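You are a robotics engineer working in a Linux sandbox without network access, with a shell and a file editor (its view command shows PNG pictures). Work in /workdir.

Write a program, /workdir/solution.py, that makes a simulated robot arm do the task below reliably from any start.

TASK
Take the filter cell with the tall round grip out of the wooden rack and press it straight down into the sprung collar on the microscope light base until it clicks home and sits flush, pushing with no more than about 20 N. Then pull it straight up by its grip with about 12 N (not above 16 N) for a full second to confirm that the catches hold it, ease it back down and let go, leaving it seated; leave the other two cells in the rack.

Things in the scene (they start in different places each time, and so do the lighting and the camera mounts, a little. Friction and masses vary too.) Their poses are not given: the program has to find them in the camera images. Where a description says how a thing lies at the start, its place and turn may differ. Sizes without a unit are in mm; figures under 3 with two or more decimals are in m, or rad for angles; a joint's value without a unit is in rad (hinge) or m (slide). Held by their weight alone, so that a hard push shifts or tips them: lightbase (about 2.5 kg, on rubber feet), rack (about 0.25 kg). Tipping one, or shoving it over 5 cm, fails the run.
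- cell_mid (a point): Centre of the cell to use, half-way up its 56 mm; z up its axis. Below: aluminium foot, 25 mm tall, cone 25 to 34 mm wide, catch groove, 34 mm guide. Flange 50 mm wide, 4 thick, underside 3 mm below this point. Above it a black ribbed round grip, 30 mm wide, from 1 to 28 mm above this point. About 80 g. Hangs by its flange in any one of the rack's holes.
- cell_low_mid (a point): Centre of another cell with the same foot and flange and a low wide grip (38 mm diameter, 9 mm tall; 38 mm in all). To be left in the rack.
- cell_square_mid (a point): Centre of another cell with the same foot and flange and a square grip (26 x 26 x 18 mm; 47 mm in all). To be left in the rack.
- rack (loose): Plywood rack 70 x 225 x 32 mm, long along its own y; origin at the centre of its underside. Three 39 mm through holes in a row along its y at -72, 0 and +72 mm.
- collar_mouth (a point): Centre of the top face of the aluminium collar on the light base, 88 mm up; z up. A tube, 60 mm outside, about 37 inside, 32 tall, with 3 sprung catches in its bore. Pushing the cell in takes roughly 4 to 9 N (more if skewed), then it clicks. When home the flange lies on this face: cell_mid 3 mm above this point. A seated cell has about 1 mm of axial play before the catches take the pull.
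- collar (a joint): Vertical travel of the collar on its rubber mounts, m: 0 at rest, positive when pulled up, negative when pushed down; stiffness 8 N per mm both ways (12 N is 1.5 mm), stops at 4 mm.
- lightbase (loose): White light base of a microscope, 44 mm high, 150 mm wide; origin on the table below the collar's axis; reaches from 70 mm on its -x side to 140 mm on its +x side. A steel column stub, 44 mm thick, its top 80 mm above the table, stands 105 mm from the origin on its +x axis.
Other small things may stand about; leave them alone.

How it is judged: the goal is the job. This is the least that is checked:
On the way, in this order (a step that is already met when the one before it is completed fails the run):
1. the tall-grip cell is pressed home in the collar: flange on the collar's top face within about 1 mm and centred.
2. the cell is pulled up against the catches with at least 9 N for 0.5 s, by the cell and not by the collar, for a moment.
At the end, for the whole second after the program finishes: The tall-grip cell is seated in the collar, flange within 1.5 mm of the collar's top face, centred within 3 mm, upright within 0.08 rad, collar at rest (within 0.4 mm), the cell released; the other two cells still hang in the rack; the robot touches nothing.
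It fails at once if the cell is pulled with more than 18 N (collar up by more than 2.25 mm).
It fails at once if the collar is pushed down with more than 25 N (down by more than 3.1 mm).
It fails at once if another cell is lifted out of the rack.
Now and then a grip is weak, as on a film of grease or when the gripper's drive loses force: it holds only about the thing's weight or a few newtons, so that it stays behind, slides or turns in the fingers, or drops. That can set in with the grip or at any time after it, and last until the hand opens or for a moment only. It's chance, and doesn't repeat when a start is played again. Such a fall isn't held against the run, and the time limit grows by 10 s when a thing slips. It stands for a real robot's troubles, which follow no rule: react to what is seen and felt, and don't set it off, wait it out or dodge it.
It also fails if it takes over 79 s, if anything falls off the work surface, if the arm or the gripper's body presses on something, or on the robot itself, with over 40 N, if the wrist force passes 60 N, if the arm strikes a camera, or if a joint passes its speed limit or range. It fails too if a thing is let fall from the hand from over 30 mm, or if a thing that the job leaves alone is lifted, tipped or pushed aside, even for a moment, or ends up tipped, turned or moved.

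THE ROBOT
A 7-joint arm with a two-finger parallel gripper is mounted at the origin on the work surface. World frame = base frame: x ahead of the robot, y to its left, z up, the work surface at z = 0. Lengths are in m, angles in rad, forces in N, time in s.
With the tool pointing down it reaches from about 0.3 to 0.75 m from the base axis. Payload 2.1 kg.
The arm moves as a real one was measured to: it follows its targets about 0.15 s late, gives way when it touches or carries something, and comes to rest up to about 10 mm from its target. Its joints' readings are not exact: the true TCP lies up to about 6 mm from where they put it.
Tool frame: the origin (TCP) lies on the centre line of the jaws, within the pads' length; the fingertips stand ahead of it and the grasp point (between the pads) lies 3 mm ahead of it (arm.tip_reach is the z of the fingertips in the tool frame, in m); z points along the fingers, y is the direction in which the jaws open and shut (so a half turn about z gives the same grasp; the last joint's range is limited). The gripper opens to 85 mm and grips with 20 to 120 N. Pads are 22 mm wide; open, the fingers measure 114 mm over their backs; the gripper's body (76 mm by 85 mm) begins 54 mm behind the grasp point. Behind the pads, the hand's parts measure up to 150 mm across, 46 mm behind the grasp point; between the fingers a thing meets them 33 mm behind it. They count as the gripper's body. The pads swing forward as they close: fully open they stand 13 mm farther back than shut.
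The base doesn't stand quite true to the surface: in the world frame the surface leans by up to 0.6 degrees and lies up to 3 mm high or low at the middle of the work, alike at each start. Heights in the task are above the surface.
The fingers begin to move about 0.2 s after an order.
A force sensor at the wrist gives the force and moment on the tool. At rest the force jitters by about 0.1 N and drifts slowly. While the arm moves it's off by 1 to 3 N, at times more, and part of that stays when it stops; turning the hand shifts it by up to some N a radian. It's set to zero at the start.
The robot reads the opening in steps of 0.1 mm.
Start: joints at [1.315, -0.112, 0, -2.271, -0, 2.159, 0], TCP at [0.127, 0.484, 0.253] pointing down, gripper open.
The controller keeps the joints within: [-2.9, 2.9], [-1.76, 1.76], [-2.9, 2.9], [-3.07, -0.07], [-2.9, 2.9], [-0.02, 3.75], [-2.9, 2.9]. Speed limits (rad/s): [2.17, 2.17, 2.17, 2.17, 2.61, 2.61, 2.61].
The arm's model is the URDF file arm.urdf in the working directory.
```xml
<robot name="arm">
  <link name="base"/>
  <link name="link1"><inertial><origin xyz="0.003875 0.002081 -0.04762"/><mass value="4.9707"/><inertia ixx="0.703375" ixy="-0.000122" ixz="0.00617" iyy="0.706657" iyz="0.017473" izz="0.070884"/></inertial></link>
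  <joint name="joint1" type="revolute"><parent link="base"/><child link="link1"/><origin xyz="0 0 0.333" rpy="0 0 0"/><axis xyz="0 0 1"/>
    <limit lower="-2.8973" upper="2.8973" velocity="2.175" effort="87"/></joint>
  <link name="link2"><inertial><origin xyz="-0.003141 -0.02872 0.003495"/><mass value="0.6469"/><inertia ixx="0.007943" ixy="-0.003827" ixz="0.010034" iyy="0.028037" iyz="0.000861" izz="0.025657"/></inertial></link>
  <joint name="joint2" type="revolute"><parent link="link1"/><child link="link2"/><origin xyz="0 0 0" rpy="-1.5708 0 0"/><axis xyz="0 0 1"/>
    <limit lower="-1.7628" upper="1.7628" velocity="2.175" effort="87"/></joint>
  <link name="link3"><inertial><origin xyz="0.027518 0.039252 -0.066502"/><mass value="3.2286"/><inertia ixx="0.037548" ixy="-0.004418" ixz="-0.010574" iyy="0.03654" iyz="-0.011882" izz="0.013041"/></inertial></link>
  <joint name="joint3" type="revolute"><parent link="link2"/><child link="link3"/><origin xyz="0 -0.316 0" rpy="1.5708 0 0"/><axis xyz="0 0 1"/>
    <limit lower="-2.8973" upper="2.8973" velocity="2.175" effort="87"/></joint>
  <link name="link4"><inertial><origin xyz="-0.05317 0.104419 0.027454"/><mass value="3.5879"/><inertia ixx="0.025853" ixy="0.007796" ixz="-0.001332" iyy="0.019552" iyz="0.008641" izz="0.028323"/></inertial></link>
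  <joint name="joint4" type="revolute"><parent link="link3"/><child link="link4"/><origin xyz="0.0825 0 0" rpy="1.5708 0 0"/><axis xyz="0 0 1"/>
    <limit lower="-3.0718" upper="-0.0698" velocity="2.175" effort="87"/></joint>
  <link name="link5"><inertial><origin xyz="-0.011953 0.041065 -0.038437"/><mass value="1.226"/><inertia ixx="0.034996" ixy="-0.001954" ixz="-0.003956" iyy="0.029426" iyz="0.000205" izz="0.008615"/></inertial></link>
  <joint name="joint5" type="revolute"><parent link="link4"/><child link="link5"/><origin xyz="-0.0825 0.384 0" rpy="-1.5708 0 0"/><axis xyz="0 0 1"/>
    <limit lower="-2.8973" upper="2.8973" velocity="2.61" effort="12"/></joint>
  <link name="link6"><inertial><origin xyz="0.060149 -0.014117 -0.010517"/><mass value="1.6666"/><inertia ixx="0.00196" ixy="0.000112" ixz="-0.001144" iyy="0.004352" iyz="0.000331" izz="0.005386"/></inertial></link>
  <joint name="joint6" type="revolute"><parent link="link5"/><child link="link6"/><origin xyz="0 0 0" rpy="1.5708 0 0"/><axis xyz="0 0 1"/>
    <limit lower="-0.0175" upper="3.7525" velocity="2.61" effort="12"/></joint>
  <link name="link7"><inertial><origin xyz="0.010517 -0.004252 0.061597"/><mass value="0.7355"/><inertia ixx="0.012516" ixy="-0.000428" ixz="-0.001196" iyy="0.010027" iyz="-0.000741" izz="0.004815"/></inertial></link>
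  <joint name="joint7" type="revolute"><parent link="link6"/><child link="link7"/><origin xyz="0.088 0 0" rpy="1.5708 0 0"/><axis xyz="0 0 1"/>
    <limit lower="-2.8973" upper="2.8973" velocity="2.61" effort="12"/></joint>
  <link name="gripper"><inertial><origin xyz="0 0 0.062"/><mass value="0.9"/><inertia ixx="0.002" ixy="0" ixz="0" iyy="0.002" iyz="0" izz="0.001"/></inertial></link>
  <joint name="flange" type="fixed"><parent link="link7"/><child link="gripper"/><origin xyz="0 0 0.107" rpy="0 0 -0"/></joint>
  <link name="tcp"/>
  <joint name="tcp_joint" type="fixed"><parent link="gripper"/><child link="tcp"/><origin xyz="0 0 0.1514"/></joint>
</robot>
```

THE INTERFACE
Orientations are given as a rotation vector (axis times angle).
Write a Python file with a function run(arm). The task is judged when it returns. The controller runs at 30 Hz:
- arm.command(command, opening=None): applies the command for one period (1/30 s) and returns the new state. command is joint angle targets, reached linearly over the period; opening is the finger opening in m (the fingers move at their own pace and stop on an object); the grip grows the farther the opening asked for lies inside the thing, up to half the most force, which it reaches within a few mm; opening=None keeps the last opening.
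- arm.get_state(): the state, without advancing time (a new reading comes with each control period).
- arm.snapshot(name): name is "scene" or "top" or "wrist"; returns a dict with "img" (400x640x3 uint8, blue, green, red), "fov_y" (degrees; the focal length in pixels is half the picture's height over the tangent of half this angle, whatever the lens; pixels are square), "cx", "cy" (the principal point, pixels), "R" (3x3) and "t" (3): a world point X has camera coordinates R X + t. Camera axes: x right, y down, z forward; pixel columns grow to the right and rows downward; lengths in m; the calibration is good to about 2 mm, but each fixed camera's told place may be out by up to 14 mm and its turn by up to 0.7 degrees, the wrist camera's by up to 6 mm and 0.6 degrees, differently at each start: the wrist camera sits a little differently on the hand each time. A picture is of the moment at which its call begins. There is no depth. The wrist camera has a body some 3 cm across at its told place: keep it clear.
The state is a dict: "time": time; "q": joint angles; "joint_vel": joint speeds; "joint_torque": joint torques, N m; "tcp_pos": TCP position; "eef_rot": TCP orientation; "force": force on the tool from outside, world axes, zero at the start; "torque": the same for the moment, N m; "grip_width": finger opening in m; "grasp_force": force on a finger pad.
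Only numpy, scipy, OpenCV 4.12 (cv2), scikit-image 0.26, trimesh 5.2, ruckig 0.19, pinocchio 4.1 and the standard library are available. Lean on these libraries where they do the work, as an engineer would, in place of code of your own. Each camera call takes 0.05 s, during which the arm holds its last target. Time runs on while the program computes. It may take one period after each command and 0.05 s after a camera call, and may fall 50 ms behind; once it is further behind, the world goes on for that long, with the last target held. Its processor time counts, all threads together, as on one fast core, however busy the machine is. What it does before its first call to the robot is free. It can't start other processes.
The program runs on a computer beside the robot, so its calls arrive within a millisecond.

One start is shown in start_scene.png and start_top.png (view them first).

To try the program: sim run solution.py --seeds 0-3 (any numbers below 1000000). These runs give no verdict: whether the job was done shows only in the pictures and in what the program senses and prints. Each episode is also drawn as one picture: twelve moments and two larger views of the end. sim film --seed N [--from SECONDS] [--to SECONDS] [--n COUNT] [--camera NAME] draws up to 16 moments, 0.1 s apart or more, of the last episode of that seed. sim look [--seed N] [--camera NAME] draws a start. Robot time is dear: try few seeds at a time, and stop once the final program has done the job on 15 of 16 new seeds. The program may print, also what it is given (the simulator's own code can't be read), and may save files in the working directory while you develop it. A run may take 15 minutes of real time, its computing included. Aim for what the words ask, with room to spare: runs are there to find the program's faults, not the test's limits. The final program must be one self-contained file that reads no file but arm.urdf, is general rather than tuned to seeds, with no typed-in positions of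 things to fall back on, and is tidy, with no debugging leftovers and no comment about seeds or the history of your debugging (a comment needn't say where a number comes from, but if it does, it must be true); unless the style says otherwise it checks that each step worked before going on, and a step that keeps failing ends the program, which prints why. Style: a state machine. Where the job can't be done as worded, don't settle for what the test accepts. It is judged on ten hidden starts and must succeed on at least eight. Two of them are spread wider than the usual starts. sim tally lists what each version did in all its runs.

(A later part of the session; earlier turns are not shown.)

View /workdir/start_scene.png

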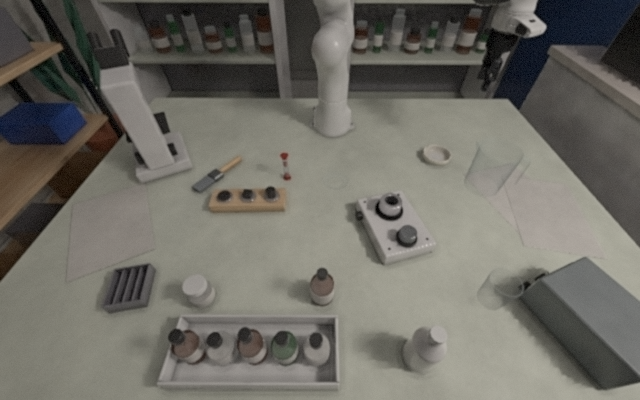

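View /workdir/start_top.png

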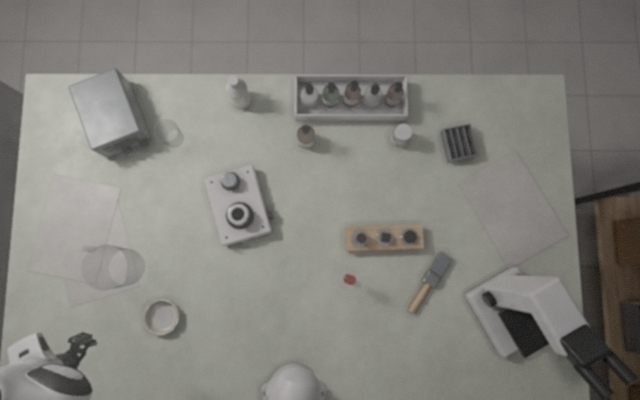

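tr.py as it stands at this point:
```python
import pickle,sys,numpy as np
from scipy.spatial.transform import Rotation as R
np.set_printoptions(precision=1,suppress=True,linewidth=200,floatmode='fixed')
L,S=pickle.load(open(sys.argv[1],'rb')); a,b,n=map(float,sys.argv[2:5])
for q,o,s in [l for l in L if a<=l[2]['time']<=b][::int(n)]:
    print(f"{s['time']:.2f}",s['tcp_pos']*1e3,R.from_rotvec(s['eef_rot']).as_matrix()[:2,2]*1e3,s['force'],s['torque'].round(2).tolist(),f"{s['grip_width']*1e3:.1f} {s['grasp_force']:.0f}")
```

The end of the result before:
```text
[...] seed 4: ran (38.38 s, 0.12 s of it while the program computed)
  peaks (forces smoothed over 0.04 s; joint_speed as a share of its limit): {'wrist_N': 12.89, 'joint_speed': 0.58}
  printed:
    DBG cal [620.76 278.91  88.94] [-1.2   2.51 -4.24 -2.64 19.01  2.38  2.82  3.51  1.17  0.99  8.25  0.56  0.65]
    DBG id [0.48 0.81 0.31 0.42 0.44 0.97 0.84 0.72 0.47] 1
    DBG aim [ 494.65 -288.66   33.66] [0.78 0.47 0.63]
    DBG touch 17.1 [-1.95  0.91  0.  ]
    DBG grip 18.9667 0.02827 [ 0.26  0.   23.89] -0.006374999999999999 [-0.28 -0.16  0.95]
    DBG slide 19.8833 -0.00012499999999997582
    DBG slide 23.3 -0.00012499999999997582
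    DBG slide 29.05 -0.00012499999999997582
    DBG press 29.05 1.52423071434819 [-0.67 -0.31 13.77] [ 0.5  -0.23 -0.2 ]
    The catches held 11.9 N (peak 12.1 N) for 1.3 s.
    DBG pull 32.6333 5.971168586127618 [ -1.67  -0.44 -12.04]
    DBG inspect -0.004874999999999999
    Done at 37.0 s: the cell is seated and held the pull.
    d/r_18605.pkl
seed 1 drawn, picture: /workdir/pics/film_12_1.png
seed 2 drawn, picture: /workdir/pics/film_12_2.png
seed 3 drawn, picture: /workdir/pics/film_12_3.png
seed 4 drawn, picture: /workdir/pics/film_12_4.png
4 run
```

```bash
cd /workdir; python3 tr.py d/r_96675.pkl 13 18.3 3;  python3 tr.py d/r_96675.pkl 23 33.5 4; python3 - <<'E'
import pickle,cv2,numpy as np
rows=[]
for f in ('96675','01201','53425','18605'):
    L,S=pickle.load(open(f'd/r_{f}.pkl','rb'))
    g=lambda a:cv2.resize((255*(a/255.)**.6).astype(np.uint8),None,fx=3,fy=3,interpolation=cv2.INTER_CUBIC)
    rows.append(np.vstack([g(S[7][1]['img'][200:350,180:340]),g(S[-1][1]['img'][190:340,190:350])]))
cv2.imwrite('m.png',np.hstack(rows))
E
```

View /workdir/m.png

```text
13.02 [ 515.0 -188.9   90.8] [-1.4 -9.4] [-1.9 -0.4 -0.3] [0.05, 0.16, -0.0] 42.0 0
13.12 [ 520.0 -190.1   95.9] [  9.8 -13.2] [-0.6  0.7  1.0] [0.03, 0.05, 0.0] 42.0 0
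13.22 [ 521.1 -189.5   97.7] [ 13.1 -13.9] [-0.6 -0.0  1.0] [0.08, 0.11, -0.01] 42.0 0
13.32 [ 519.6 -188.5   96.4] [  9.9 -12.7] [-0.8  0.9 -0.1] [0.08, 0.16, -0.0] 42.0 0
13.42 [ 518.3 -187.7   95.4] [  6.6 -11.5] [-1.4  0.1 -0.4] [0.07, 0.17, -0.0] 42.0 0
13.52 [ 518.2 -187.5   96.3] [  6.3 -11.4] [-1.0  0.3 -0.2] [0.07, 0.14, -0.01] 42.0 0
13.62 [ 518.1 -187.2   98.7] [  6.0 -11.1] [-1.2  0.0 -0.2] [0.07, 0.13, -0.01] 42.0 0
13.72 [ 517.6 -186.9  100.8] [  4.4 -10.2] [-1.4  0.2  0.0] [0.07, 0.13, 0.0] 42.0 0
13.82 [ 516.9 -186.6  100.7] [ 2.4 -9.2] [-0.7 -0.0 -0.3] [0.07, 0.13, -0.0] 42.0 0
13.92 [ 515.8 -186.2   99.8] [ 0.2 -8.3] [-1.4  0.5 -0.0] [0.08, 0.15, -0.01] 42.0 0
14.02 [ 515.2 -186.0   99.4] [-0.8 -8.0] [-1.2  0.3 -0.4] [0.07, 0.14, -0.01] 42.0 0
14.12 [ 515.3 -186.0   99.4] [-0.8 -7.9] [-1.1  0.3 -0.1] [0.06, 0.12, -0.01] 42.0 0
14.22 [ 515.2 -186.0   99.3] [-1.0 -7.8] [-1.0  0.3 -0.1] [0.07, 0.11, -0.0] 42.0 0
14.32 [ 514.9 -186.1   98.7] [-2.1 -7.5] [-1.3  0.4  0.0] [0.06, 0.12, -0.01] 42.0 0
14.42 [ 514.7 -186.3   97.7] [-3.5 -7.0] [-1.6  0.3 -0.4] [0.06, 0.13, -0.0] 42.0 0
14.52 [ 515.4 -186.6   97.2] [-3.5 -7.1] [-1.5  0.6 -0.2] [0.06, 0.12, -0.01] 42.0 0
14.62 [ 515.8 -186.7   96.8] [-3.8 -6.8] [-1.3  0.7  0.2] [0.07, 0.14, -0.0] 42.0 0
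14.72 [ 514.7 -186.3   93.9] [-8.5 -5.0] [-1.3  0.2  0.8] [0.05, 0.11, -0.0] 42.0 0
14.82 [ 513.8 -185.9   87.6] [-12.1  -3.7] [-1.0  0.1  0.5] [0.05, 0.09, -0.01] 42.0 0
14.92 [ 513.4 -185.8   78.2] [-12.1  -3.6] [-1.2  0.6  0.2] [0.05, 0.1, -0.01] 42.0 0
15.02 [ 513.3 -185.8   68.5] [-11.6  -3.6] [-1.3 -0.6 -0.3] [0.06, 0.11, -0.0] 42.0 0
15.12 [ 513.7 -186.0   62.1] [-9.4 -4.3] [-1.6 -0.0 -0.8] [0.05, 0.11, -0.01] 42.0 0
15.22 [ 514.5 -186.3   60.9] [-6.3 -5.3] [-2.0  0.3 -0.2] [0.07, 0.18, -0.01] 42.0 0
15.32 [ 515.8 -186.8   61.8] [-3.7 -6.2] [-1.2  0.6 -0.4] [0.06, 0.12, 0.0] 42.0 0
15.42 [ 516.5 -187.0   62.3] [-2.4 -6.6] [-0.9  0.1  0.2] [0.05, 0.1, -0.01] 42.0 0
15.52 [ 516.5 -187.0   62.3] [-2.3 -6.6] [-1.0  0.3  0.0] [0.06, 0.11, -0.0] 42.0 0
15.62 [ 516.5 -187.0   62.3] [-2.4 -6.6] [-1.0  0.1 -0.1] [0.05, 0.11, -0.01] 42.0 0
15.72 [ 515.9 -186.8   61.9] [-3.4 -6.2] [-1.0  0.3 -0.2] [0.06, 0.11, -0.01] 42.0 0
15.82 [ 514.6 -186.3   60.9] [-5.9 -5.3] [-1.2  0.3 -0.6] [0.06, 0.12, -0.0] 42.0 0
15.92 [ 513.5 -185.9   60.2] [-7.9 -4.6] [-1.2  0.4 -0.3] [0.06, 0.13, -0.0] 42.0 0
16.02 [ 513.1 -185.8   59.8] [-8.7 -4.3] [-1.3  0.2  0.1] [0.06, 0.11, -0.0] 42.0 0
16.12 [ 513.1 -185.8   58.9] [-8.7 -4.3] [-1.5 -0.1  0.0] [0.06, 0.11, -0.02] 42.0 0
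16.22 [ 513.1 -185.8   56.5] [-8.3 -4.3] [-6.2  2.0 18.4] [0.86, 1.34, 0.01] 42.0 11
16.32 [ 513.9 -186.0   56.7] [-6.2 -4.8] [-3.1  1.5  3.9] [0.34, 0.55, 0.02] 42.0 2
16.42 [ 516.3 -186.9   58.4] [-1.6 -6.4] [-1.8  0.3 -0.5] [0.06, 0.17, -0.01] 42.0 0
16.52 [ 519.8 -188.1   61.6] [ 5.8 -9.1] [-1.3 -0.1  0.2] [0.03, 0.06, -0.01] 42.0 0
16.62 [ 520.2 -188.3   62.9] [ 7.1 -9.6] [-0.8  0.4  0.6] [0.06, 0.1, -0.01] 42.0 0
16.72 [ 518.6 -187.7   62.0] [ 2.8 -8.1] [-1.4  0.5  0.1] [0.07, 0.13, -0.01] 42.0 0
16.82 [ 517.1 -187.2   61.0] [-0.1 -7.0] [-1.5  0.4 -0.3] [0.07, 0.15, -0.01] 42.0 0
16.92 [ 516.7 -187.0   60.7] [-0.8 -6.8] [-1.0  0.2  0.1] [0.05, 0.12, -0.0] 42.0 0
17.02 [ 516.7 -187.0   60.7] [-0.8 -6.8] [-1.1  0.2  0.1] [0.05, 0.11, -0.01] 42.0 0
17.12 [ 516.7 -187.0   60.7] [-0.8 -6.8] [-1.0  0.3 -0.1] [0.07, 0.12, -0.01] 42.0 0
17.22 [ 516.6 -187.0   60.6] [-1.0 -6.7] [-1.1  0.3 -0.1] [0.05, 0.11, -0.0] 42.0 0
17.32 [ 516.3 -186.9   60.4] [-1.5 -6.5] [-1.0  0.1 -0.2] [0.06, 0.11, -0.0] 42.0 0
17.42 [ 516.1 -186.8   60.2] [-2.0 -6.3] [-1.2  0.3 -0.2] [0.06, 0.12, -0.0] 42.0 0
17.52 [ 516.0 -186.7   60.1] [-2.2 -6.3] [-1.0  0.2 -0.1] [0.07, 0.12, -0.01] 42.0 0
17.62 [ 516.0 -186.8   60.1] [-2.2 -6.3] [-6.0  1.3 18.0] [0.42, 1.44, -0.01] 28.9 31
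17.72 [ 516.0 -186.8   61.2] [-1.8 -6.4] [-0.5  0.3 -1.1] [0.02, 0.06, -0.0] 28.3 59
17.82 [ 514.9 -186.4   60.4] [-3.9 -5.7] [-1.1 -0.2  3.4] [-0.04, -0.07, -0.01] 28.3 60
17.92 [ 514.9 -186.4   60.5] [-3.8 -5.7] [-0.9  0.6  0.9] [0.1, 0.07, 0.0] 28.3 59
18.02 [ 514.9 -186.4   60.5] [-3.8 -5.7] [-1.1  0.4  1.0] [0.08, 0.09, -0.0] 28.3 59
18.12 [ 514.9 -186.4   60.5] [-3.8 -5.7] [-1.0  0.3  0.9] [0.06, 0.09, -0.0] 28.3 59
18.27 [ 514.9 -186.4   60.5] [-3.9 -5.7] [-1.0  0.4  0.8] [0.07, 0.09, -0.0] 28.3 59
23.00 [551.8 222.4 153.2] [12.0 -5.7] [-0.7  0.6  0.5] [0.07, 0.06, -0.0] 28.3 59
23.13 [550.6 222.3 152.9] [10.7 -6.0] [-1.4  0.3 -1.3] [0.07, 0.1, -0.0] 28.3 59
23.27 [548.4 221.7 150.8] [ 6.0 -7.8] [-1.2  0.3 -1.4] [0.05, 0.17, -0.0] 28.3 59
23.40 [548.5 221.8 152.3] [ 7.0 -7.4] [-1.0  0.0 -1.0] [0.07, 0.11, -0.01] 28.3 59
23.53 [547.6 221.5 155.2] [ 5.6 -8.0] [-1.0  0.2 -0.8] [0.07, 0.11, -0.0] 28.3 59
23.67 [546.7 221.3 155.7] [ 2.7 -9.1] [-1.5  0.1 -0.9] [0.05, 0.16, -0.01] 28.3 59
23.80 [546.6 221.4 155.7] [ 2.5 -9.1] [-1.0  0.4 -1.0] [0.06, 0.11, 0.0] 28.3 59
23.93 [546.6 221.3 155.4] [ 2.0 -9.2] [-0.9  0.3 -0.9] [0.07, 0.1, -0.01] 28.3 59
24.07 [545.9 221.1 153.1] [ -1.6 -10.5] [-1.3  0.5 -1.0] [0.07, 0.1, -0.0] 28.3 59
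24.20 [544.7 220.8 149.3] [ -7.6 -12.8] [-1.3  0.2 -0.4] [0.08, 0.09, -0.01] 28.3 59
24.33 [544.6 220.9 148.0] [ -8.8 -13.2] [-1.1 -0.2 -0.8] [0.06, 0.1, -0.01] 28.3 59
24.47 [545.9 221.4 148.0] [ -4.1 -11.3] [-1.0  0.3 -0.3] [0.08, 0.08, -0.0] 28.3 59
24.60 [545.7 221.4 145.1] [ -6.1 -12.0] [-1.4  0.3 -1.0] [0.08, 0.09, -0.0] 28.3 59
24.73 [546.1 221.6 142.1] [ -6.0 -12.0] [-0.7  0.7 -1.1] [0.06, 0.1, -0.01] 28.3 59
24.87 [547.1 222.0 141.7] [ -2.2 -10.6] [-1.0  0.3 -0.6] [0.08, 0.07, -0.01] 28.3 59
25.00 [546.2 221.7 140.6] [ -3.2 -11.0] [-0.6  0.0 -0.8] [0.07, 0.08, -0.01] 28.3 59
25.13 [545.4 221.3 138.8] [ -2.0 -10.6] [-0.3  0.8 -0.4] [0.13, -0.02, -0.0] 28.3 59
25.27 [545.7 221.5 137.9] [ 0.1 -9.8] [-0.5  0.4 -0.0] [0.1, 0.01, 0.0] 28.3 59
25.40 [546.5 221.9 135.6] [ 2.0 -9.0] [-0.2  0.8  0.4] [0.21, -0.18, 0.0] 28.3 59
25.53 [547.1 222.1 133.8] [ 3.7 -8.7] [ 0.1 -0.0  1.0] [0.0, -0.18, -0.01] 28.3 59
25.67 [547.1 222.0 133.7] [ 3.8 -9.0] [0.1 0.2 1.4] [0.04, -0.2, -0.0] 28.3 59
25.80 [547.3 222.1 133.1] [ 3.1 -9.3] [0.4 0.0 2.3] [-0.03, -0.36, 0.0] 28.3 59
25.93 [547.6 222.2 131.6] [ 1.5 -9.9] [0.3 0.3 3.9] [-0.02, -0.27, 0.0] 28.3 59
26.07 [547.3 222.1 130.5] [ -0.2 -10.6] [ 0.5 -0.3  4.4] [-0.06, -0.21, 0.0] 28.3 60
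26.20 [547.0 221.9 129.6] [ -1.7 -11.2] [ 0.2 -0.2  4.6] [-0.13, -0.23, 0.02] 28.3 60
26.33 [546.9 221.9 128.0] [ -2.8 -11.6] [-0.2  0.8  5.6] [0.21, -0.03, -0.03] 28.3 60
26.47 [546.8 221.9 126.6] [ -3.4 -11.8] [-0.1  0.6  3.0] [0.11, -0.17, 0.02] 28.3 60
26.60 [547.2 221.6 121.7] [ -4.1 -12.8] [ 0.7  1.4 -0.5] [0.32, -0.4, -0.0] 28.3 60
26.73 [547.8 221.9 120.0] [ -3.1 -12.2] [-2.7 -0.7  5.1] [-0.04, 0.37, 0.01] 28.3 60
26.87 [548.3 222.1 120.2] [ -1.3 -11.5] [-1.5 -0.3  3.4] [0.07, 0.16, -0.01] 28.3 60
27.00 [548.2 222.0 120.0] [ -1.1 -11.4] [-0.7  0.1  4.5] [0.18, -0.02, -0.01] 28.3 60
27.13 [548.1 222.0 119.6] [ -0.6 -11.2] [-0.9 -0.0  6.7] [0.2, 0.02, -0.01] 28.3 60
27.27 [548.1 222.0 119.2] [ -0.7 -11.2] [-1.3 -0.1  8.6] [0.21, 0.08, -0.0] 28.3 60
27.40 [548.0 222.0 118.9] [ -0.8 -11.2] [-1.4 -0.0 10.5] [0.21, 0.14, -0.0] 28.3 61
27.53 [548.0 222.0 118.7] [ -0.7 -11.2] [-1.6 -0.1 11.6] [0.2, 0.17, -0.01] 28.3 61
27.67 [548.0 222.0 118.6] [ -0.7 -11.1] [-1.7 -0.3 12.4] [0.2, 0.19, -0.0] 28.3 61
27.80 [548.0 222.0 118.5] [ -0.6 -11.1] [-1.7 -0.2 12.5] [0.2, 0.2, 0.0] 28.3 61
27.93 [548.0 222.0 118.5] [ -0.6 -11.1] [-1.7 -0.2 12.9] [0.2, 0.21, -0.0] 28.3 61
28.12 [548.0 222.0 118.5] [ -0.6 -11.1] [-1.8 -0.2 13.1] [0.21, 0.21, -0.01] 28.3 61
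28.25 [548.0 222.0 118.5] [ -0.5 -11.1] [-2.4 -0.6 13.0] [0.13, 0.36, 0.0] 28.3 61
28.38 [548.1 222.0 118.5] [ -0.3 -11.0] [-2.8 -1.0 13.0] [0.05, 0.51, 0.01] 28.3 61
28.52 [548.1 222.1 118.7] [ -0.0 -10.9] [-3.6 -1.4 12.3] [-0.11, 0.79, 0.02] 28.3 61
28.65 [548.3 222.1 119.1] [  0.6 -10.6] [-3.5 -1.4  9.9] [-0.15, 0.67, 0.02] 28.3 61
28.78 [548.4 222.2 119.4] [  1.1 -10.4] [-2.6 -1.0  7.7] [-0.12, 0.55, 0.01] 28.3 60
28.92 [548.5 222.2 119.7] [  1.7 -10.2] [-2.5 -0.8  5.4] [-0.08, 0.45, 0.01] 28.3 60
29.05 [548.8 222.3 120.1] [ 2.4 -9.9] [-1.7 -0.2  3.1] [-0.01, 0.34, 0.01] 28.3 60
29.18 [549.2 222.5 120.5] [ 3.2 -9.6] [-1.6  0.2  1.3] [0.03, 0.22, 0.01] 28.3 60
29.32 [549.4 222.6 120.8] [ 3.8 -9.3] [-1.8 -0.2 -0.5] [-0.05, 0.33, -0.01] 28.3 60
29.45 [549.7 222.7 121.7] [ 5.2 -8.7] [-3.7 -0.8 -1.7] [-0.3, 0.92, 0.0] 28.3 59
29.58 [549.4 222.7 122.9] [ 6.5 -8.2] [-1.1  0.0 -6.0] [0.03, 0.16, -0.01] 28.2 59
29.72 [549.4 222.7 123.1] [ 6.7 -8.1] [-1.1  0.2 -6.6] [0.02, 0.16, -0.01] 28.2 59
29.85 [549.6 222.7 123.5] [ 7.3 -7.8] [-1.8 -0.4 -8.6] [-0.13, 0.37, -0.0] 28.2 60
29.98 [549.6 222.8 123.8] [ 7.7 -7.7] [ -1.8  -0.4 -10.3] [-0.14, 0.36, -0.0] 28.2 60
30.12 [549.6 222.8 124.0] [ 8.0 -7.6] [ -2.0  -0.4 -11.1] [-0.15, 0.36, -0.01] 28.2 60
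30.25 [549.6 222.8 124.1] [ 8.2 -7.5] [ -2.0  -0.4 -11.6] [-0.16, 0.37, -0.01] 28.2 60
30.38 [549.6 222.8 124.2] [ 8.3 -7.4] [ -1.9  -0.4 -12.1] [-0.17, 0.37, -0.0] 28.2 60
30.52 [549.6 222.8 124.2] [ 8.4 -7.4] [ -1.9  -0.4 -12.5] [-0.16, 0.36, -0.01] 28.2 60
30.65 [549.6 222.8 124.3] [ 8.4 -7.4] [ -1.8  -0.3 -12.4] [-0.17, 0.35, 0.0] 28.2 60
30.78 [549.6 222.8 124.3] [ 8.5 -7.4] [ -1.9  -0.2 -12.6] [-0.17, 0.36, -0.0] 28.2 60
30.92 [549.6 222.8 124.3] [ 8.4 -7.4] [ -1.8  -0.4 -12.7] [-0.16, 0.36, -0.0] 28.2 60
31.05 [549.6 222.8 124.3] [ 8.4 -7.4] [ -2.0  -0.3 -12.9] [-0.17, 0.37, -0.0] 28.2 60
31.18 [549.6 222.8 124.3] [ 8.5 -7.4] [ -1.8  -0.3 -12.9] [-0.18, 0.37, -0.0] 28.2 60
31.32 [549.6 222.8 124.3] [ 8.4 -7.4] [ -1.8  -0.2 -12.7] [-0.16, 0.36, -0.0] 28.2 60
31.45 [549.6 222.8 124.3] [ 8.5 -7.4] [ -2.0  -0.4 -12.8] [-0.17, 0.36, -0.0] 28.2 60
31.58 [549.6 222.8 124.3] [ 8.5 -7.4] [ -1.9  -0.4 -12.8] [-0.16, 0.36, -0.01] 28.2 60
31.72 [549.5 222.7 124.2] [ 8.3 -7.5] [ -1.2   0.1 -12.5] [-0.01, 0.12, -0.0] 28.2 60
31.85 [549.4 222.7 124.1] [ 8.0 -7.6] [ -0.1   0.9 -12.0] [0.19, -0.19, -0.0] 28.2 60
31.98 [549.2 222.6 123.9] [ 7.6 -7.7] [  1.1   1.4 -11.5] [0.34, -0.52, -0.01] 28.2 60
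32.12 [548.9 222.5 123.7] [ 7.1 -7.9] [  1.5   1.5 -10.5] [0.39, -0.63, -0.0] 28.2 60
32.25 [548.5 222.3 123.2] [ 6.1 -8.3] [ 0.3  1.0 -8.0] [0.33, -0.41, -0.01] 28.2 60
32.38 [548.0 222.2 122.8] [ 5.1 -8.7] [-0.0  0.9 -6.0] [0.24, -0.23, -0.0] 28.2 60
32.52 [547.5 222.0 122.4] [ 4.1 -9.1] [-0.6  0.6 -3.7] [0.16, -0.08, -0.0] 28.2 61
32.65 [547.1 221.8 122.0] [ 3.2 -9.5] [-0.8  0.3 -2.0] [0.14, -0.02, -0.0] 28.2 61
32.78 [547.0 221.7 121.9] [ 2.9 -9.6] [-0.3  0.9 -1.3] [0.22, -0.2, -0.0] 28.2 61
32.92 [546.8 221.7 121.2] [ 2.2 -9.9] [1.0 1.3 0.3] [0.37, -0.49, -0.0] 28.2 61
33.05 [546.8 221.7 120.1] [  1.8 -10.0] [0.1 0.8 3.5] [0.33, -0.28, -0.0] 28.2 62
33.18 [547.2 221.9 120.4] [ 2.7 -9.7] [-1.6 -0.2  1.9] [0.03, 0.22, -0.0] 28.2 61
33.32 [547.5 222.0 120.6] [ 3.2 -9.5] [-1.1  0.2  0.8] [0.08, 0.09, -0.01] 36.5 0
33.45 [547.5 222.0 120.7] [ 3.2 -9.4] [-1.1  0.1  0.0] [0.06, 0.13, -0.0] 49.9 0
```

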